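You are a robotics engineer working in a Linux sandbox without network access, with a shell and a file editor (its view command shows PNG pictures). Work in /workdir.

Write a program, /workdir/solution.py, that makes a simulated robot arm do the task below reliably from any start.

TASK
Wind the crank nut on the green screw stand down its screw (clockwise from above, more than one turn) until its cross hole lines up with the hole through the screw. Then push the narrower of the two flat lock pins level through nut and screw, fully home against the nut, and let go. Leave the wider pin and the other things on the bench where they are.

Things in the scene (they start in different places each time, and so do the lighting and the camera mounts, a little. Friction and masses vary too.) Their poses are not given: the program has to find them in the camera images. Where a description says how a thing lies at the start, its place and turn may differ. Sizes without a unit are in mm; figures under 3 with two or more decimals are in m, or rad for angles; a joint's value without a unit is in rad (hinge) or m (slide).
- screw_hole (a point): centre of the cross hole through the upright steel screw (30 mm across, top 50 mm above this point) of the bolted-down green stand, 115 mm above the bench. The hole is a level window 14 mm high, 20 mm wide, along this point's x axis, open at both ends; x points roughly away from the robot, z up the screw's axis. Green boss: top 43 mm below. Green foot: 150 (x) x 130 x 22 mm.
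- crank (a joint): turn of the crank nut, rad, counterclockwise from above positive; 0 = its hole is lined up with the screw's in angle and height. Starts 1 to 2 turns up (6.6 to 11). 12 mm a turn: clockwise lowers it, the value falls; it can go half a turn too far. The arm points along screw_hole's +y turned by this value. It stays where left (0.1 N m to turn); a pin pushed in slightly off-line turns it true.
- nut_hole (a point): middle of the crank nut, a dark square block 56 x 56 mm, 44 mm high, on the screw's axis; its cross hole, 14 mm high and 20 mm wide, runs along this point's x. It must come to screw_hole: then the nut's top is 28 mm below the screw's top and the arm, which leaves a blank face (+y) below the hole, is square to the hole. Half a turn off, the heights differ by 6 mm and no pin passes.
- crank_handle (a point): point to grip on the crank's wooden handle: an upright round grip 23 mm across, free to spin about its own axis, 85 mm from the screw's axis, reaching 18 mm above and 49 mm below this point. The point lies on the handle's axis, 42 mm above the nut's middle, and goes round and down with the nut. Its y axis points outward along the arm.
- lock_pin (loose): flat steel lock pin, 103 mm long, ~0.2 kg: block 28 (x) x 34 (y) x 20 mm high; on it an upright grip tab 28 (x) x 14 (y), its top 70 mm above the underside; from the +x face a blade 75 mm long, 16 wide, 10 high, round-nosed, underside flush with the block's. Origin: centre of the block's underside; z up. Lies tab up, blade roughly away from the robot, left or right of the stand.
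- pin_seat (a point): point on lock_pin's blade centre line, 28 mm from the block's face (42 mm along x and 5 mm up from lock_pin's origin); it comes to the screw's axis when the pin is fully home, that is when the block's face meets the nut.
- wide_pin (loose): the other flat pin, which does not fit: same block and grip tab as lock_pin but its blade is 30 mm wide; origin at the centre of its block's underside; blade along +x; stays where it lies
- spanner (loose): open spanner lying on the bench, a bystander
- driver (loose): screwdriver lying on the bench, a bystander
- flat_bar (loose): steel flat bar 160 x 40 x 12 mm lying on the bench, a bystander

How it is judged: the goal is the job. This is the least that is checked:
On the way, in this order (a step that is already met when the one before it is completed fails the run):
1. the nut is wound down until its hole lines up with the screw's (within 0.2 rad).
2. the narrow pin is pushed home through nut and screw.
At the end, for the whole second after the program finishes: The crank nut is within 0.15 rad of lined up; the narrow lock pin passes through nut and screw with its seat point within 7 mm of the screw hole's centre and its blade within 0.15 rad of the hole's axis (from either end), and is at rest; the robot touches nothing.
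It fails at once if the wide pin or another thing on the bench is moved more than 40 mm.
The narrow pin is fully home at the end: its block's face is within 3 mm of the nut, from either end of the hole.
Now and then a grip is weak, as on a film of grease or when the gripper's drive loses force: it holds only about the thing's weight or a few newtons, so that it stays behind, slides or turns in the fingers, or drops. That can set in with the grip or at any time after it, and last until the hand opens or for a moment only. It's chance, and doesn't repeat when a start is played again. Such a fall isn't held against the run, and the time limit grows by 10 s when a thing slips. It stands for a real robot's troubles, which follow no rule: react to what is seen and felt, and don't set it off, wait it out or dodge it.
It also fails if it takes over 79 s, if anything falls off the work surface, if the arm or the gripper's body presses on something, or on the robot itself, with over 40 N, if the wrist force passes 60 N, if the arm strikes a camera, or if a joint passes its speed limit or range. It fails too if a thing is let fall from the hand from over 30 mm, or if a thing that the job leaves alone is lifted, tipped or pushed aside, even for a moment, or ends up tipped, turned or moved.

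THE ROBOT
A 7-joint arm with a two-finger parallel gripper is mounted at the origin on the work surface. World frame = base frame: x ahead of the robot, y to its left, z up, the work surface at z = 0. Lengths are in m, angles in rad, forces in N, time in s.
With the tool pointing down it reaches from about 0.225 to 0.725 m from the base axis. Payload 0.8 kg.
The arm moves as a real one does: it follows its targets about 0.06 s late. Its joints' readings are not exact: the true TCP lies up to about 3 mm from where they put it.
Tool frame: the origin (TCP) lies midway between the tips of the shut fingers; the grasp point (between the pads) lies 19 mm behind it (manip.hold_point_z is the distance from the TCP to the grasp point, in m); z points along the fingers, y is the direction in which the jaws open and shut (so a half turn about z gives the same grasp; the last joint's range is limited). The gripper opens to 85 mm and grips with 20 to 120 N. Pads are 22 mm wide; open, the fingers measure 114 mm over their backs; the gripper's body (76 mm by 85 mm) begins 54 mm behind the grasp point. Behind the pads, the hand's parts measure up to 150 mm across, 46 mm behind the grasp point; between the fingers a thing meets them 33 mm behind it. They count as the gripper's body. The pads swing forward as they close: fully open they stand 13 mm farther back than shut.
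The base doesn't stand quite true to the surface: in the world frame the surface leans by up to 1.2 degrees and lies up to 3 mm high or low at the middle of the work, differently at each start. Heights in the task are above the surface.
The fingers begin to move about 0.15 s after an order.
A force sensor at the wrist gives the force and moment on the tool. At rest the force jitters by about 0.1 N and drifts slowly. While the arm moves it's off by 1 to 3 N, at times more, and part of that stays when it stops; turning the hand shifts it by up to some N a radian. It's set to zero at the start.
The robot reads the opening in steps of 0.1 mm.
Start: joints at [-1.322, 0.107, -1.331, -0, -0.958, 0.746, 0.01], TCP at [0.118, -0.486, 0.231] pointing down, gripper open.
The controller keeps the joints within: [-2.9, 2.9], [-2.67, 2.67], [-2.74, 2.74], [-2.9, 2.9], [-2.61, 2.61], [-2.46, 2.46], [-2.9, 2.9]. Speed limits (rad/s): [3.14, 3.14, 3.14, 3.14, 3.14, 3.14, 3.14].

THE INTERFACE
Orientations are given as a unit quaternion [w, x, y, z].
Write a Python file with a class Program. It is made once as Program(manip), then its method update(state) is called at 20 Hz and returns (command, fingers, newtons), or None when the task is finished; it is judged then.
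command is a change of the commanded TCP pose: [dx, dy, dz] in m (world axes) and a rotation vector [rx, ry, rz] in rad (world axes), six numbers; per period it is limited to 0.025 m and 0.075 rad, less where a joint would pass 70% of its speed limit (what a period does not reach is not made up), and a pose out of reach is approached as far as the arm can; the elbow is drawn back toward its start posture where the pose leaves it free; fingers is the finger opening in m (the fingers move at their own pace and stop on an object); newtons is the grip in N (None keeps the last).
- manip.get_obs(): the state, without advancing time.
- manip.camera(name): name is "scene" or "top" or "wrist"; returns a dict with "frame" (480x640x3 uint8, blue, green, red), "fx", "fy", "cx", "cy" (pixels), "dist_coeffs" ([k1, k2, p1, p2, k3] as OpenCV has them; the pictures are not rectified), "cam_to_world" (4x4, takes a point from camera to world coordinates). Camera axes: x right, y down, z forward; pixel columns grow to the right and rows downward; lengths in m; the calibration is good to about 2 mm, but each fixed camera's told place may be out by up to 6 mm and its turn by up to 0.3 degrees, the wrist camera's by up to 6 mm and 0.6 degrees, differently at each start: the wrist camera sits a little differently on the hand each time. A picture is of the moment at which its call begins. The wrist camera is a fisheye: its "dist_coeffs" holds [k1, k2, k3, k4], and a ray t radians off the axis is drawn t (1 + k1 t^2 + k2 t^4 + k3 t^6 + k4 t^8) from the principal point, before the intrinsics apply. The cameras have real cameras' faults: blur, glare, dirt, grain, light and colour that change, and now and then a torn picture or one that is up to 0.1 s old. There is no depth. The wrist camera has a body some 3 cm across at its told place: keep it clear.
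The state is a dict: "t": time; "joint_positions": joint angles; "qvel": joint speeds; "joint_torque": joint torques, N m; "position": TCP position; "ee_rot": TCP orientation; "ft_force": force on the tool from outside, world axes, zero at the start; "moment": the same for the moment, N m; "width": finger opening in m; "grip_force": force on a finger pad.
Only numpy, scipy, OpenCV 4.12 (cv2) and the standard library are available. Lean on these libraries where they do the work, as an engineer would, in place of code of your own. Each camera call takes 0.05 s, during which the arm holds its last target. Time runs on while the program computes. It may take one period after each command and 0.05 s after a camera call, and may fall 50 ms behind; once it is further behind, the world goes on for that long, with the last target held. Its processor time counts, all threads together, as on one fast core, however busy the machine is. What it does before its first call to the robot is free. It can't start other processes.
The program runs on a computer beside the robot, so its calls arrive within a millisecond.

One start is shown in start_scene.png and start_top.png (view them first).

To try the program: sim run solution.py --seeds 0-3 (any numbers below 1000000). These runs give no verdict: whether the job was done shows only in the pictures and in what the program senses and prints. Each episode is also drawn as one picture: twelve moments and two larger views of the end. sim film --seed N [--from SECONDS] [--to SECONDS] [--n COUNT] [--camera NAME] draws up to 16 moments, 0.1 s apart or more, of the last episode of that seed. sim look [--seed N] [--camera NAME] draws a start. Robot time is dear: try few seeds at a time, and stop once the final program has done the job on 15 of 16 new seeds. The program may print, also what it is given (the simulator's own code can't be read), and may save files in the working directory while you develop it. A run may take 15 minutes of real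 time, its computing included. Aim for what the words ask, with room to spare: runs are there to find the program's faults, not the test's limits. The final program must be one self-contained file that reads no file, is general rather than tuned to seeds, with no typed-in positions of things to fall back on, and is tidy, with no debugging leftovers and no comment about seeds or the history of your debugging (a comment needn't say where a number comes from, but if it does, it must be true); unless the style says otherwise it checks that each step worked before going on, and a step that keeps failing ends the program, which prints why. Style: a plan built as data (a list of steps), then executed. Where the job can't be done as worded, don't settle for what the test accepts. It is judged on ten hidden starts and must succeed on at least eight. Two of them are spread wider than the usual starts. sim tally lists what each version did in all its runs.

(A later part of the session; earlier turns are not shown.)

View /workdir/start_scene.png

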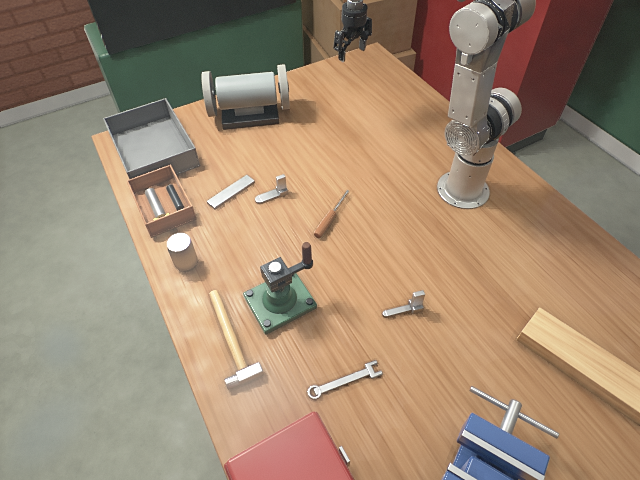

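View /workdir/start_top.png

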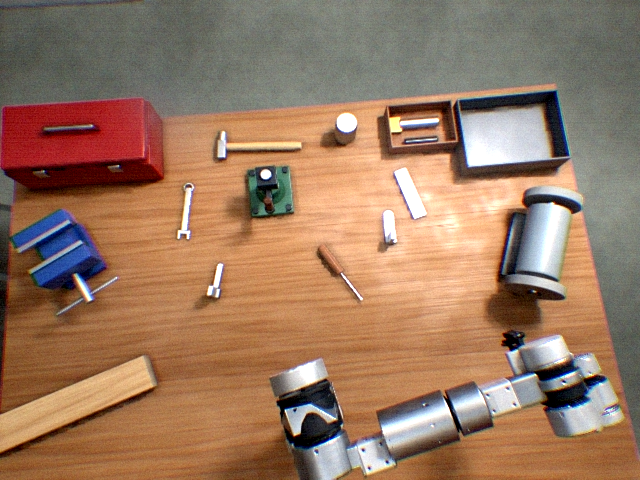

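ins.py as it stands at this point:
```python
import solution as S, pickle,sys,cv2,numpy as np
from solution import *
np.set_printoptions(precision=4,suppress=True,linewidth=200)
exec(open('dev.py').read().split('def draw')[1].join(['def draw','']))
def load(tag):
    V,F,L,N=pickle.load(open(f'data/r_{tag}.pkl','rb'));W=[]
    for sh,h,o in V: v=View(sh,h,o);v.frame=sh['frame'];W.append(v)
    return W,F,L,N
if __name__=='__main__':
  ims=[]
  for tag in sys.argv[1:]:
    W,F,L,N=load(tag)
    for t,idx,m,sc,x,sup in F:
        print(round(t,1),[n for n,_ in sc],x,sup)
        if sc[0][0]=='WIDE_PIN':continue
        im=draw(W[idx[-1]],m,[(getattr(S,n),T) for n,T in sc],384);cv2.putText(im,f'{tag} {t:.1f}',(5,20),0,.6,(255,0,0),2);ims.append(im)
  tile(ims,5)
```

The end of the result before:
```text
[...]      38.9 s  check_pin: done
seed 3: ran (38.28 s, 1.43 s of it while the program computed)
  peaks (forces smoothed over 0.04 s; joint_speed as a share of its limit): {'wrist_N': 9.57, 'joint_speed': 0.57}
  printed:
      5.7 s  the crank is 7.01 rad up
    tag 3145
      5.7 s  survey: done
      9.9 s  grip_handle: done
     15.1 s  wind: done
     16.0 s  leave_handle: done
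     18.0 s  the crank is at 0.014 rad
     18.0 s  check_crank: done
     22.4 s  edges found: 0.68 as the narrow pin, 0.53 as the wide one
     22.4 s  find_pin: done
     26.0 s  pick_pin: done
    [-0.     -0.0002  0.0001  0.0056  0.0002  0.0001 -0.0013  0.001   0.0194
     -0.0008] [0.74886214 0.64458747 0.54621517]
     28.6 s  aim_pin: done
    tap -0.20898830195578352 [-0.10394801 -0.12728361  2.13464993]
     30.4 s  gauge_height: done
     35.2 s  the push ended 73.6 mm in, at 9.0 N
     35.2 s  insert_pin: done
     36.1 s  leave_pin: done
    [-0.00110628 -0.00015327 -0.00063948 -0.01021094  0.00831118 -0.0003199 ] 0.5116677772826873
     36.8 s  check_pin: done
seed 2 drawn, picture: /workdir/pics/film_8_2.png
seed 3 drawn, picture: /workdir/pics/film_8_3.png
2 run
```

```bash
cd /workdir; python3 ins.py 9887 3145; cat > lg.py <<'E'
from ins import *
W,F,L,N=load(sys.argv[1]);a,b=map(float,sys.argv[2:4]);k=int(sys.argv[4]) if len(sys.argv)>4 else 1
np.set_printoptions(precision=1)
for st,c,g in L[::k]:
    if a<=st['t']<=b: print('%.2f'%st['t'],st['position']*1e3,(st['position']-g[:3,3])*1e3,'F',st['ft_force'],'M',st['moment']*100,'w%.1f g%.0f'%(st['width']*1e3,st['grip_force']))
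E
python3 lg.py 9887 7.5 16 3; python3 lg.py 9887 24 27.5 2;python3 lg.py 9887 30.5 38 2
```

View /workdir/a.png

View /workdir/pics/film_8_2.png

```text
5.4 ['STAND', 'CRANK'] [ 0.0074  0.0048 -0.0017  0.0099 -0.0048 -0.0017  0.0294 -0.0001  0.     -0.0036 -0.0027  0.0021 -0.0027 -0.0048] [0.6841 0.6349]
18.2 ['STAND', 'CRANK'] [-0.0004  0.0001 -0.0009  0.0008  0.0013  0.0015  0.003   0.0008  0.      0.     -0.      0.0001  0.0001  0.0001] [0.8154 0.6476]
22.6 ['NARROW_PIN'] [ 0.0014  0.0002 -0.003  -0.0008  0.0001  0.0147] [0.6949]
22.6 ['WIDE_PIN'] [ 0.0001  0.0002 -0.0048 -0.0012  0.0005 -0.0214] [0.4236]
30.4 ['STAND', 'CRANK', 'NARROW_PIN'] [-0.0001  0.0001  0.001   0.0017 -0.0018 -0.0001  0.0001  0.0016  0.0249 -0.0003] [0.7537 0.6363 0.6285]
38.8 ['NARROW_PIN', 'STAND', 'CRANK'] [-0.0018 -0.0016 -0.0009 -0.0194  0.0072 -0.0011] [0.5827 0.784  0.6652]
5.6 ['STAND', 'CRANK'] [ 0.0061  0.0023 -0.0011  0.0035 -0.0137 -0.0076  0.0312  0.0002  0.0007 -0.0022 -0.0013 -0.0027  0.0001 -0.0031] [0.7565 0.7448]
18.0 ['STAND', 'CRANK'] [-0.0001 -0.0001  0.0002  0.0024  0.0007 -0.0012  0.0139  0.0005 -0.     -0.      0.0001  0.0001  0.0003  0.    ] [0.7782 0.7258]
22.3 ['NARROW_PIN'] [ 0.0001  0.0009 -0.0048 -0.0008  0.0008 -0.0068] [0.6842]
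22.3 ['WIDE_PIN'] [ 0.0005  0.0001 -0.0026 -0.0004  0.0011  0.0326] [0.5266]
28.5 ['STAND', 'CRANK', 'NARROW_PIN'] [-0.     -0.0002  0.0001  0.0056  0.0002  0.0001 -0.0013  0.001   0.0194 -0.0008] [0.7489 0.6446 0.5462]
36.8 ['NARROW_PIN', 'STAND', 'CRANK'] [-0.0011 -0.0002 -0.0006 -0.0102  0.0083 -0.0003] [0.5117 0.7718 0.7321]
7.52 [449.1 -60.1 219.5] [-0.9  0.3 -1.3] F [ 0.2  0.1 -0.1] M [ 0.  -2.8 -0.8] w55.1 g0
7.67 [448.9 -60.1 219.5] [-1.1  0.3 -1.3] F [-0.1  0.1 -0.2] M [-0.2  0.1  0.3] w55.1 g0
7.82 [450.5 -60.3 221. ] [0.5 0.1 0.7] F [-0.2  0.2  0.2] M [ 0.7 -2.3 -1. ] w55.1 g0
7.97 [451.3 -60.4 220.8] [ 1.2 -0.1  7.4] F [-0.2 -0.2  0.5] M [ 0.5  1.3 -0.2] w55.1 g0
8.12 [451.8 -60.5 212.1] [ 1.7 -0.2 12.3] F [0.4 0.3 1.3] M [-1.3 -1.2 -0.6] w55.1 g0
8.27 [451.4 -60.4 196. ] [ 1.2 -0.3 13.1] F [-0.5 -0.1 -0.2] M [-0.5  0.1 -1.6] w55.1 g0
8.42 [451.1 -60.1 177.9] [ 0.8 -0.2 11.3] F [ 0.9 -0.6 -0.2] M [-1.2 -1.   0.9] w55.1 g0
8.57 [451.  -59.9 162.6] [ 0.6 -0.1  7.6] F [ 0.3 -0.3 -0.7] M [ 0.  -1.3 -0.3] w55.1 g0
8.72 [451.1 -59.8 153.3] [0.6 0.  2.5] F [ 0.3 -0.1 -1. ] M [-0.5 -0.3 -1.7] w55.1 g0
8.87 [451.4 -59.9 151.9] [ 1.  -0.1  1.1] F [ 0.3 -0.   0.4] M [-0.3  1.1 -0.8] w55.1 g0
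9.02 [451.3 -60.  151.7] [ 0.9 -0.2  0.9] F [ 0.1  0.  -0.1] M [-1.   0.6 -0.8] w55.1 g0
9.17 [451.5 -60.  151.8] [ 1.1 -0.2  1. ] F [ 0.3 -0.3 -0.2] M [1.4 0.2 0.8] w55.1 g0
9.32 [451.7 -60.  152. ] [ 1.3 -0.3  1.2] F [ 0.2 -0.1  0.1] M [ 0.5 -0.9  1.3] w55.1 g0
9.47 [451.6 -60.  151.9] [ 1.2 -0.3  1.1] F [0.2 0.  0.1] M [-1.1  0.2 -1.2] w49.1 g0
9.62 [451.7 -60.  151.8] [ 1.2 -0.3  1. ] F [-0.2 -0.1  0. ] M [-0.5 -0.4  0.6] w26.7 g0
9.77 [451.7 -59.6 151.9] [1.3 0.1 1.1] F [0.1 0.9 1.4] M [17.3 -2.3  0.5] w21.7 g41
9.92 [451.7 -59.6 152. ] [ 0.1 -2.1  1.2] F [-0.1  0.6  0.8] M [12.9 -1.2 -0. ] w21.7 g41
10.07 [452.8 -57.2 151.7] [-4.2 -8.3  1. ] F [-0.9 -2.2  2.9] M [-34.6   8.8  -0. ] w21.7 g41
10.22 [460.  -46.  151.7] [ -8.9 -10.5   1.2] F [-1.4 -1.6  2.5] M [-26.4  16.3   0.2] w21.7 g41
10.37 [474.3 -31.  151.4] [-11.1  -7.3   1.1] F [-1.9 -0.6  3.3] M [-12.4  26.1  -0.3] w21.7 g41
10.52 [492.  -19.8 151.1] [-12.4  -3.6   0.9] F [-1.4  1.3  3.8] M [-8.6 30.1  0.3] w21.7 g42
10.67 [511.6 -13.3 150.7] [-12.9   0.1   0.7] F [-1.1  1.7  3.5] M [-5.4 29.4  0.5] w21.7 g42
10.82 [532.1 -11.7 150.3] [-12.6   3.7   0.4] F [-1.3  0.7  4.7] M [ 2.4 28.7  1.4] w21.7 g42
10.97 [552.  -14.9 149.7] [-11.9   7.3  -0.1] F [-1.2  1.4  4.4] M [-14.1  30.5  -1.2] w21.7 g42
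11.12 [570.7 -22.8 149.1] [-10.3  10.6  -0.6] F [-2.1  1.7  4.5] M [-4.8 29.1 -1.1] w21.7 g42
11.27 [587.  -35.  148.5] [-7.8 13.3 -0.9] F [-0.4  1.8  3.8] M [ 6.9 25.1  0.9] w21.7 g42
11.42 [599.9 -50.6 147.8] [-4.8 15.4 -1.3] F [0.6 1.7 4.5] M [13.2 19.3 -1.2] w21.7 g42
11.57 [608.9 -69.6 147.4] [-1.4 16.  -1.1] F [1.1 1.8 1.8] M [29.4 -1.5 -0.7] w21.7 g41
11.72 [612.9 -91.2 147.1] [ 2.  14.7 -0.7] F [2.7 2.5 0.1] M [ 29.  -31.1  -1. ] w21.7 g41
11.87 [ 611.3 -112.7  146.8] [ 4.7 13.1 -0.4] F [ 3.   0.3 -2.2] M [ 19.  -47.8  -0.5] w21.7 g41
12.02 [ 604.9 -132.7  146. ] [ 7.1 11.5 -0.3] F [ 1.3  1.1 -4.3] M [ 14.9 -30.4  -0. ] w21.7 g41
12.17 [ 594.  -150.1  145.5] [9.1 9.8 0.4] F [ 1.8  2.  -6.6] M [ 12.  -27.1   0.5] w21.7 g41
12.32 [ 579.5 -164.3  144.9] [10.9  7.7  0.9] F [ 1.1  1.6 -6.1] M [ 15.5 -17.8   0.4] w21.7 g40
12.47 [ 562.2 -174.7  144.2] [12.3  5.2  1.4] F [ 0.6  1.3 -6.5] M [ 23.9 -16.9   0. ] w21.7 g40
12.62 [ 543.1 -180.7  143.5] [13.3  2.4  1.9] F [ 1.2  1.9 -5.7] M [ 37.9 -19.3  -2.3] w21.7 g41
12.77 [ 523.4 -182.   143. ] [13.9 -0.8  2.4] F [ 2.2  3.8 -5.9] M [ 48.9 -27.9  -0.7] w21.7 g41
12.92 [ 504.3 -178.8  142.6] [14.  -4.3  3.1] F [ 1.6  3.4 -6.5] M [ 42.3 -36.4  -0.2] w21.7 g41
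13.07 [ 486.5 -171.5  142.2] [13.3 -8.   3.7] F [ 3.8  3.4 -6.7] M [ 50.  -48.8  -1.6] w21.7 g40
13.22 [ 470.9 -160.2  141.9] [ 11.7 -11.5   4.4] F [ 3.4  1.1 -6.6] M [ 19.6 -41.6  -0.7] w21.7 g40
13.37 [ 458.  -145.3  141.6] [  8.9 -14.2   4.9] F [ 2.9  0.1 -5.7] M [ -4.6 -26.6  -0.8] w21.7 g41
13.52 [ 448.6 -127.4  141.1] [  5.3 -15.8   4.9] F [ 1.2 -1.  -2.7] M [-18.8  -9.6  -2. ] w21.7 g41
13.67 [ 443.5 -106.7  140.3] [  1.3 -15.5   4.4] F [-0.8 -2.   1.6] M [-23.2  16.3   0.3] w21.7 g41
13.82 [443.6 -85.5 139.5] [ -2.3 -14.2   3.7] F [-2.6 -1.5  5.1] M [-19.5  35.7  -0.1] w21.7 g42
13.97 [448.9 -65.2 139.1] [ -5.5 -12.6   3.1] F [-1.9 -0.2  6.2] M [-25.7  13.2   0.3] w21.7 g42
14.12 [458.8 -47.2 139. ] [ -8.2 -10.5   2.8] F [-0.5 -0.4  5.3] M [-30.8  13.7   0.9] w21.7 g42
14.27 [472.5 -32.1 138.9] [-10.5  -8.    2.6] F [-1.6  0.   4.7] M [-37.6  12.7   1. ] w21.7 g42
14.42 [489.2 -20.8 138.7] [-10.8  -4.5   2.3] F [-0.4 -0.8  5. ] M [-41.2  16.3   0.1] w21.7 g42
14.57 [505.4 -14.5 138.5] [-9.1 -1.6  1.9] F [-1.6  0.4  6.3] M [-40.1  21.    0. ] w21.7 g42
14.72 [518.4 -11.9 138.3] [-6.8  0.1  1.5] F [-0.6  0.3  5.2] M [-31.6  25.3   1.1] w21.7 g42
14.87 [527.6 -11.3 138.2] [-4.3  0.8  1.1] F [-0.7  0.3  4.9] M [-21.9  23.3  -0.5] w21.7 g42
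15.02 [533.1 -11.5 138.1] [-0.6  0.8  0.9] F [-1.3  0.2  4.6] M [-19.9  24.3   1.1] w21.7 g42
15.17 [534.  -11.5 138.2] [0.3 0.7 1. ] F [-1.4  0.6  3.7] M [-19.7  23.3  -0.4] w21.7 g42
15.32 [534.1 -11.6 138.3] [0.4 0.7 1. ] F [-1.4  1.4  3.8] M [-5.1 25.7 -1.3] w21.7 g42
15.47 [534.4 -11.6 138.3] [0.7 0.6 1.1] F [-1.1  1.8  4. ] M [ 6.6 26.8 -0.2] w21.7 g42
15.62 [534.3 -12.6 137. ] [ 0.6 -0.3 -0.3] F [-0.5  0.1  0.2] M [1.  3.2 0.3] w42.5 g0
15.77 [534.6 -12.6 138. ] [  1.   -0.2 -12.2] F [ 0.5  0.7 -0.4] M [-1.1 -3.  -1.7] w50.0 g0
15.92 [533.3 -12.7 157.3] [ -0.2  -0.  -22.8] F [ 0.4  1.8 -0.9] M [ 0.5 -0.2 -0.9] w50.0 g0
24.01 [ 417.1 -449.1   75.2] [-0.4  0.8 -0.1] F [0.3 0.1 0.4] M [ 6.3 20.9 -0.2] w45.0 g0
24.11 [ 417.  -448.9   75. ] [-0.6  1.  -0.4] F [0.4 0.5 0.6] M [ 7.6 20.1  0.1] w45.0 g0
24.21 [ 417.  -448.9   74.7] [-0.6  0.9 -0.7] F [0.5 0.1 0.7] M [ 6.2 19.6  2.3] w45.0 g0
24.31 [ 416.8 -448.6   74.1] [-0.7  1.2 -1.3] F [ 0.2 -0.2 -0. ] M [ 6.8 22.3  2.3] w45.0 g0
24.41 [ 416.9 -448.9   74.1] [-0.6  1.  -1.3] F [ 0.  -0.1  0. ] M [ 7.7 21.9  0.5] w45.0 g0
24.51 [ 417.8 -450.1   75.4] [ 0.3 -0.3  0. ] F [ 0.1 -0.3  0.1] M [ 7.2 18.9 -2.1] w45.0 g0
24.61 [ 418.1 -450.5   75.7] [ 0.5 -0.7  0.3] F [ 0.3 -0.1  0.2] M [ 5.9 21.3  1. ] w45.0 g0
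24.71 [ 418.  -450.4   75.5] [ 0.5 -0.5  0.1] F [-0.1 -0.4  0.3] M [ 7.  21.3 -0.2] w45.0 g0
24.81 [ 418.  -450.6   75.7] [ 0.5 -0.8  0.3] F [ 0.1 -0.2  0.3] M [ 7.  20.6  0.1] w45.0 g0
24.91 [ 417.7 -450.6   75.5] [ 0.2 -0.8  0.1] F [ 0.1 -0.1  0.4] M [ 7.6 21.8  2.8] w45.0 g0
25.01 [ 417.7 -450.6   75.9] [ 0.2 -0.8  2.9] F [0.  0.2 0.5] M [ 8.9 21.1  1.2] w45.0 g0
25.11 [ 418.  -451.2   75.5] [ 0.4 -1.4  9.2] F [0.  0.1 0.3] M [ 8.3 19.2  1.1] w45.0 g0
25.21 [ 418.  -451.4   69.5] [ 0.4 -1.8 13.1] F [0.5 0.1 0.4] M [ 5.5 17.3 -0.4] w45.0 g0
25.31 [ 417.2 -449.9   57.5] [-0.5 -0.4 12.5] F [ 0.2  0.4 -1. ] M [ 7.3 20.1  0.7] w45.0 g0
25.41 [ 416.8 -449.3   44.9] [-0.8  0.2 10.7] F [-0.4  0.9 -0.1] M [ 6.  21.4 -1.2] w45.0 g0
25.51 [ 416.8 -449.1   33.5] [-0.9  0.3  7.9] F [-0.2 -0.3  0.7] M [ 8.  22.8  1.7] w45.0 g0
25.61 [ 416.6 -448.8   24.7] [-1.1  0.5  3.7] F [-0.1  0.2 -0.2] M [ 8.7 22.7  0.9] w45.0 g0
25.71 [ 416.7 -448.8   20.2] [-1.1  0.5 -0.2] F [-0.  -0.2 -0.2] M [ 8.1 21.6 -1.3] w45.0 g0
25.81 [ 417.1 -449.3   20.3] [-0.7 -0.  -0.1] F [0.1 0.4 0.1] M [ 7.  22.8 -0.4] w45.0 g0
25.91 [ 417.3 -449.7   20.5] [-0.4 -0.4  0.1] F [ 0.5 -0.4 -0.2] M [ 5.5 20.4  0.6] w45.0 g0
26.01 [ 417.2 -449.5   20.2] [-0.6 -0.1 -0.2] F [0.4 0.1 0.2] M [ 4.5 20.9  1.5] w45.0 g0
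26.11 [ 417.7 -449.6   20.6] [-0.1 -0.3  0.2] F [ 0.4 -0.6  0.4] M [ 5.1 18.7  0.3] w45.0 g0
26.21 [ 417.6 -448.9   20.1] [-0.1  0.5 -0.3] F [ 0.  -0.1  0.2] M [ 9.2 20.4  0.3] w45.0 g0
26.31 [ 418.  -449.3   20.7] [0.3 0.1 0.3] F [-0.2 -0.5 -0.1] M [ 7.7 18.7  0.4] w45.0 g0
26.41 [ 417.8 -449.    20.5] [0.1 0.3 0.1] F [-0.3 -0.1 -0.1] M [ 8.2 22.2  0.3] w45.0 g0
26.51 [ 418.3 -449.5   21.1] [ 0.5 -0.1  0.7] F [-0.  -0.3 -0.1] M [ 6.4 19.2 -0.1] w45.0 g0
26.61 [ 418.3 -449.5   21.1] [ 0.6 -0.2  0.7] F [-0.  -0.4 -0.2] M [ 7.3 20.9 -0.3] w45.0 g0
26.71 [ 418.3 -449.4   21.2] [ 0.5 -0.   0.8] F [-0.2 -0.5 -0.3] M [ 7.9 20.7  0.7] w31.8 g0
26.81 [ 418.2 -449.3   21. ] [0.5 0.  0.6] F [-0.5 -0.7  0.2] M [ 7.  19.8  0.7] w16.8 g0
26.91 [ 418.3 -449.4   21.2] [ 0.6 -0.   0.8] F [ 0.9 -0.  -0.6] M [14.8 13.9  3. ] w12.9 g98
27.01 [ 418.2 -449.5   21.2] [ 0.5 -0.1 -0.9] F [-0.8 -0.2  0.7] M [ 2.2 25.7 -2.4] w12.9 g99
27.11 [ 418.  -449.    21.2] [  0.3   0.5 -12.9] F [ 0.9 -1.2 -1.8] M [-8.1 10.1 -3.6] w12.9 g99
27.21 [ 414.  -443.3   27.7] [ -3.6   6.4 -25. ] F [ 0.   1.6 -5.2] M [28.3 53.1  2.8] w12.9 g98
27.31 [ 417.2 -447.9   50.8] [ -0.3   1.9 -18.1] F [-0.1  0.6 -2.5] M [10.  31.7 -0.6] w12.9 g98
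27.41 [ 420.5 -452.9   74. ] [ 3.  -3.  -1.4] F [-0.9 -0.8  0.6] M [ 5.1 24.  -1.5] w12.9 g98
30.66 [401.  -89.  169.6] [-3.7  0.1  0.3] F [-0.3  0.1 -1.6] M [ 2.7 37.   0.5] w12.9 g98
30.76 [402.8 -88.5 168.6] [-10.8   1.5  -1.4] F [-1.2  0.9 -2.1] M [ 6.5 47.9  2. ] w12.9 g98
30.86 [413.  -89.7 169.5] [-7.9  0.9 -1. ] F [-0.4 -0.5 -1.4] M [ 3.1 30.3 -0.9] w12.9 g98
30.96 [421.3 -90.5 170. ] [-0.6  0.2 -0.6] F [ 0.5 -0.5 -1.4] M [ 1.1 21.7 -0.8] w12.9 g98
31.06 [421.4 -90.4 169.7] [-0.5  0.3 -0.9] F [ 0.1  0.2 -2. ] M [ 2.  37.2  2.1] w12.9 g98
31.16 [421.7 -90.5 169.9] [-0.2  0.2 -0.7] F [ 0.7 -0.1 -1.9] M [ 0.1 25.1  0.9] w12.9 g98
31.26 [421.3 -90.4 169.9] [-0.6  0.3 -0.2] F [ 0.2  0.3 -2.2] M [ 1.3 35.9  0.6] w12.9 g98
31.36 [421.7 -90.5 170.4] [-0.2  0.1  1.1] F [ 0.2  0.  -1.8] M [ 2.4 33.7  0.7] w12.9 g98
31.46 [422.1 -90.6 170.4] [0.2 0.1 2.1] F [ 0.1  0.2 -2. ] M [ 0.2 35.6  0.1] w12.9 g98
31.56 [423.2 -90.8 170.6] [ 1.3 -0.2  3.2] F [ 0.1  0.2 -2. ] M [ 2.  30.8 -0.3] w12.9 g98
31.66 [422.6 -90.6 169.1] [ 0.7 -0.   2.6] F [ 0.1  0.1 -1.2] M [ 2.4 34.1  2. ] w12.9 g98
31.76 [422.3 -90.6 167.8] [0.4 0.1 2.2] F [-0.   0.1 -1.9] M [ 3.3 35.6 -0.8] w12.9 g98
31.86 [422.5 -90.6 167.1] [ 0.6 -0.   2.3] F [ 0.2  0.6 -1.8] M [ 0.5 34.2 -0.2] w12.9 g98
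31.96 [422.5 -90.6 166.2] [ 0.6 -0.   2.4] F [-0.7  0.6 -1.1] M [ 3.  25.9 -0.8] w12.9 g98
32.06 [423.3 -90.8 165.9] [ 2.8 -0.3  1.7] F [-0.8  0.8  0.4] M [ 3.  11.7  1.1] w12.9 g98
32.16 [423.4 -90.9 165.8] [10.7 -1.  -2.8] F [ 2.4  0.1 -1. ] M [-1.2 -7.9 -3.2] w12.9 g98
32.26 [412.1 -89.6 167.5] [ 4.2 -0.  -3.8] F [-0.5 -0.2 -2.4] M [ 2.9 49.5  2.1] w12.9 g98
32.36 [407.8 -89.8 172. ] [-0.1 -0.2  6.7] F [-0.5  1.  -0.4] M [ 4.  39.6  2.6] w12.9 g98
32.46 [409.6 -90.3 168.3] [ 1.6 -0.9 16.5] F [ 0.1  0.5 -0.3] M [ 0.4 23.6  0.1] w12.9 g98
32.56 [407.6 -89.4 152.4] [-0.4 -0.1 11.5] F [-0.2 -0.4 -2.2] M [ 0.8 30.9 -2. ] w12.9 g98
32.66 [405.1 -88.5 138.6] [-3.   0.8 -0.7] F [ 0.3 -0.3 -3.8] M [ 6.  40.4  0.2] w12.9 g98
32.76 [406.4 -88.9 137.7] [-1.6  0.4 -1.6] F [-0.7  0.1 -1.8] M [ 3.1 37.4  0.7] w12.9 g98
32.86 [408.4 -89.5 138.8] [ 0.3 -0.2 -0.6] F [ 0.5  0.4 -1.8] M [ 1.  27.1  0.8] w12.9 g98
32.96 [407.9 -89.3 138.4] [-0.2  0.  -0.9] F [-0.4  0.4 -2.4] M [ 0.7 32.4 -1.5] w12.9 g98
33.06 [408.8 -89.6 140. ] [ 0.8 -0.3  0.7] F [ 0.1 -0.1 -1.3] M [ 2.1 30.5 -0.2] w12.9 g98
33.16 [408.5 -89.3 140. ] [0.4 0.  0.7] F [-0.3 -0.1 -1.8] M [ 3.3 33.9 -0.1] w12.9 g98
33.26 [408.4 -89.3 140.1] [ 0.4 -0.   0.8] F [-0.3 -0.  -1.7] M [ 2.2 31.6 -0.3] w12.9 g98
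33.36 [408.4 -89.3 140.1] [ 0.4 -0.   0.8] F [-0.2  0.  -1.9] M [ 1.4 33.4  0.3] w12.9 g98
33.46 [408.2 -89.2 140.1] [0.2 0.1 0.7] F [-0.3  0.1 -1.9] M [ 2.6 33.1  0.5] w12.9 g98
33.56 [408.3 -89.2 140.1] [0.2 0.1 0.8] F [-0.2  0.1 -1.9] M [ 0.8 31.8 -0.6] w12.9 g98
33.66 [408.  -89.  139.6] [-0.1  0.3  0.3] F [-0.2 -0.2 -1.6] M [ 4.2 32.3 -0.4] w12.9 g98
33.76 [407.3 -88.8 138.7] [-0.8  0.5 -0.6] F [-0.2 -0.3 -1.8] M [ 2.5 34.1  1. ] w12.9 g98
33.86 [407.4 -88.8 138.8] [-0.7  0.4 -0.5] F [-0.2 -0.1 -1.6] M [ 2.6 32.9  1.1] w12.9 g98
33.96 [407.6 -89.  138.8] [-0.5  0.3 -0.5] F [ 0.1 -0.5 -2. ] M [ 4.7 35.  -0. ] w12.9 g98
34.06 [408.  -89.4 139.1] [-0.1 -0.1 -0.2] F [ 0.5 -0.2 -1.6] M [ 1.  33.6  0.4] w12.9 g98
34.16 [408.  -89.4 139. ] [-0.1 -0.1 -0.3] F [ 0.2 -0.  -2.1] M [ 3.3 36.   0.2] w12.9 g98
34.26 [408.2 -89.4 139.1] [-0.6 -0.1 -0.2] F [ 0.5 -0.  -1.8] M [ 2.3 32.7  0.6] w12.9 g98
34.36 [408.5 -89.5 138.5] [-1.8 -0.1 -0.8] F [-0.3  0.1 -1.7] M [ 3.5 33.  -0.5] w12.9 g98
34.46 [409.4 -89.9 137.8] [-2.4 -0.3 -1.5] F [ 0.  -0.3 -2.2] M [ 2.2 36.  -0.3] w12.9 g98
34.56 [411.8 -90.2 138.6] [-1.5 -0.5 -0.8] F [-0.3  0.5 -2. ] M [ 1.8 31.5  0.5] w12.9 g98
34.66 [413.3 -90.3 138.8] [-1.4 -0.5 -0.6] F [-0.3  0.5 -2.1] M [ 2.3 32.6 -0.2] w12.9 g98
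34.76 [414.8 -90.3 138.8] [-1.4 -0.4 -0.5] F [-0.4  0.3 -2.1] M [ 3.5 33.6 -0.8] w12.9 g98
34.86 [416.5 -90.4 139. ] [-1.3 -0.4 -0.4] F [-0.1 -0.2 -1.9] M [ 3.4 32.7 -1.1] w12.9 g98
34.96 [418.  -90.5 139. ] [-1.3 -0.4 -0.3] F [-0.2  0.2 -2.1] M [ 3.1 33.  -1.7] w12.9 g98
35.06 [419.5 -90.6 139.1] [-1.3 -0.4 -0.3] F [-0.4 -0.1 -2.2] M [ 3.2 34.2  1.6] w12.9 g98
35.16 [421.  -90.7 139.1] [-4.2 -0.1 -0.3] F [-0.7 -0.1 -2.3] M [ 1.8 35.3  0.5] w12.9 g98
35.26 [425.6 -91.1 139.1] [-4.1 -0.2 -0.3] F [ 0.9 -0.2 -2. ] M [ 2.3 31.8  1. ] w12.9 g98
35.36 [430.3 -91.5 139.2] [-3.9 -0.2 -0.2] F [-0.4  0.4 -2. ] M [ 2.1 32.5  1.1] w12.9 g98
35.46 [434.5 -91.7 138.9] [-4.2 -0.1 -0.5] F [-0.7  1.  -2.1] M [ 1.4 33.7  0.2] w12.9 g98
35.56 [439.  -92.1 139. ] [-4.2 -0.1 -0.5] F [-0.5  0.3 -2.1] M [ 2.1 34.3  1.6] w12.9 g98
35.66 [443.5 -92.5 139. ] [-4.1 -0.2 -0.4] F [ 0.3  0.6 -2. ] M [ 1.6 34.1  0.7] w12.9 g98
35.76 [448.  -92.8 139. ] [-4.2 -0.1 -0.4] F [ 0.4 -0.2 -2.3] M [ 1.4 33.9 -0.5] w12.9 g98
35.86 [452.5 -93.1 139.1] [-4.2 -0.1 -0.4] F [ 0.5  0.3 -1.4] M [ 4.1 34.5  0.8] w12.9 g98
35.96 [457.  -93.5 139.1] [-4.2 -0.1 -0.4] F [-0.2 -0.1 -2.5] M [ 2.7 34.4 -0.1] w12.9 g98
36.06 [461.4 -93.8 139.1] [-4.2 -0.1 -0.4] F [-0.8  0.4 -1.7] M [ 2.8 32.7  1.6] w12.9 g98
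36.16 [465.9 -94.2 139.1] [-4.2 -0.1 -0.4] F [-0.4  1.  -2.1] M [ 2.  33.7 -1.7] w12.9 g98
36.26 [470.4 -94.5 139.1] [-4.2 -0.1 -0.4] F [-0.5  0.4 -2. ] M [ 2.5 32.4 -0.3] w12.9 g98
36.36 [474.9 -94.9 139.1] [-4.2 -0.1 -0.4] F [-0.4  0.1 -1.7] M [ 3.  32.4 -2.2] w12.9 g98
36.46 [479.4 -95.2 139.2] [-4.2 -0.1 -0.4] F [-0.1 -0.3 -1.6] M [ 2.2 32.8  1. ] w12.9 g98
36.56 [483.9 -95.6 139.2] [-1.2 -0.4 -0.4] F [ 0.   0.7 -2. ] M [ 3.1 31.5  1.9] w12.9 g98
36.66 [485.2 -95.7 139.2] [-1.3 -0.4 -0.4] F [-0.4 -0.1 -1.8] M [ 2.6 35.3 -0.2] w12.9 g98
36.76 [486.6 -95.7 139.2] [-1.4 -0.3 -0.4] F [-0.1  0.3 -2.1] M [ 2.  33.9  0.3] w12.9 g98
36.86 [488.3 -95.9 139.4] [-1.2 -0.4 -0.2] F [ 0.4  0.2 -1.8] M [ 3.1 37.5  0.5] w12.9 g98
36.96 [488.4 -95.8 138.8] [-2.7 -0.2 -0.8] F [-1.7  0.4 -1.4] M [ 2.8 62.1  0.8] w12.9 g98
37.06 [488.5 -95.8 138. ] [-4.1 -0.  -1.6] F [-3.2  0.8 -1. ] M [ 6.3 96.3 -0.5] w12.9 g98
37.16 [488.6 -95.7 137.6] [-5.4  0.1 -2.1] F [-6.4  0.6  0.6] M [  9.8 137.4   0.7] w12.9 g99
37.26 [488.7 -95.8 137.7] [-1.6 -0.2 -2. ] F [-8.2  1.3  2.5] M [ 13.7 166.6   3.3] w12.9 g99
37.36 [488.6 -95.5 138.5] [-1.7  0.1 -1.1] F [-4.5  1.4 -1.8] M [ 11.  129.9   3.3] w12.9 g98
37.46 [493.1 -96.3 140. ] [ 2.8 -0.7  0.3] F [ 0.9 -0.5 -1.2] M [ 2.1 10.3  1.2] w18.8 g0
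37.56 [496.2 -97.3 143.3] [ 5.9 -1.7  3.6] F [-0.8  0.3  1.2] M [ 2.6 23.7  1.3] w33.6 g0
37.66 [494.9 -97.1 141.7] [ 4.7 -1.4 -3.8] F [ 0.1 -0.3  0. ] M [ 0.4 24.6  0.3] w39.9 g0
37.76 [491.7 -96.2 144.2] [  1.5  -0.4 -16.2] F [ 0.5  0.2 -1.8] M [ 2.4 25.5  0.3] w39.9 g0
37.86 [490.  -95.9 158.2] [ -0.1   0.  -20.8] F [-0.3 -0.6 -0.5] M [ 2.9 23.9 -0.5] w39.9 g0
37.96 [493.2 -96.8 180.9] [  3.2  -0.7 -13.1] F [0.4 0.5 3. ] M [ 1.1 17.6 -1.5] w39.9 g0
```

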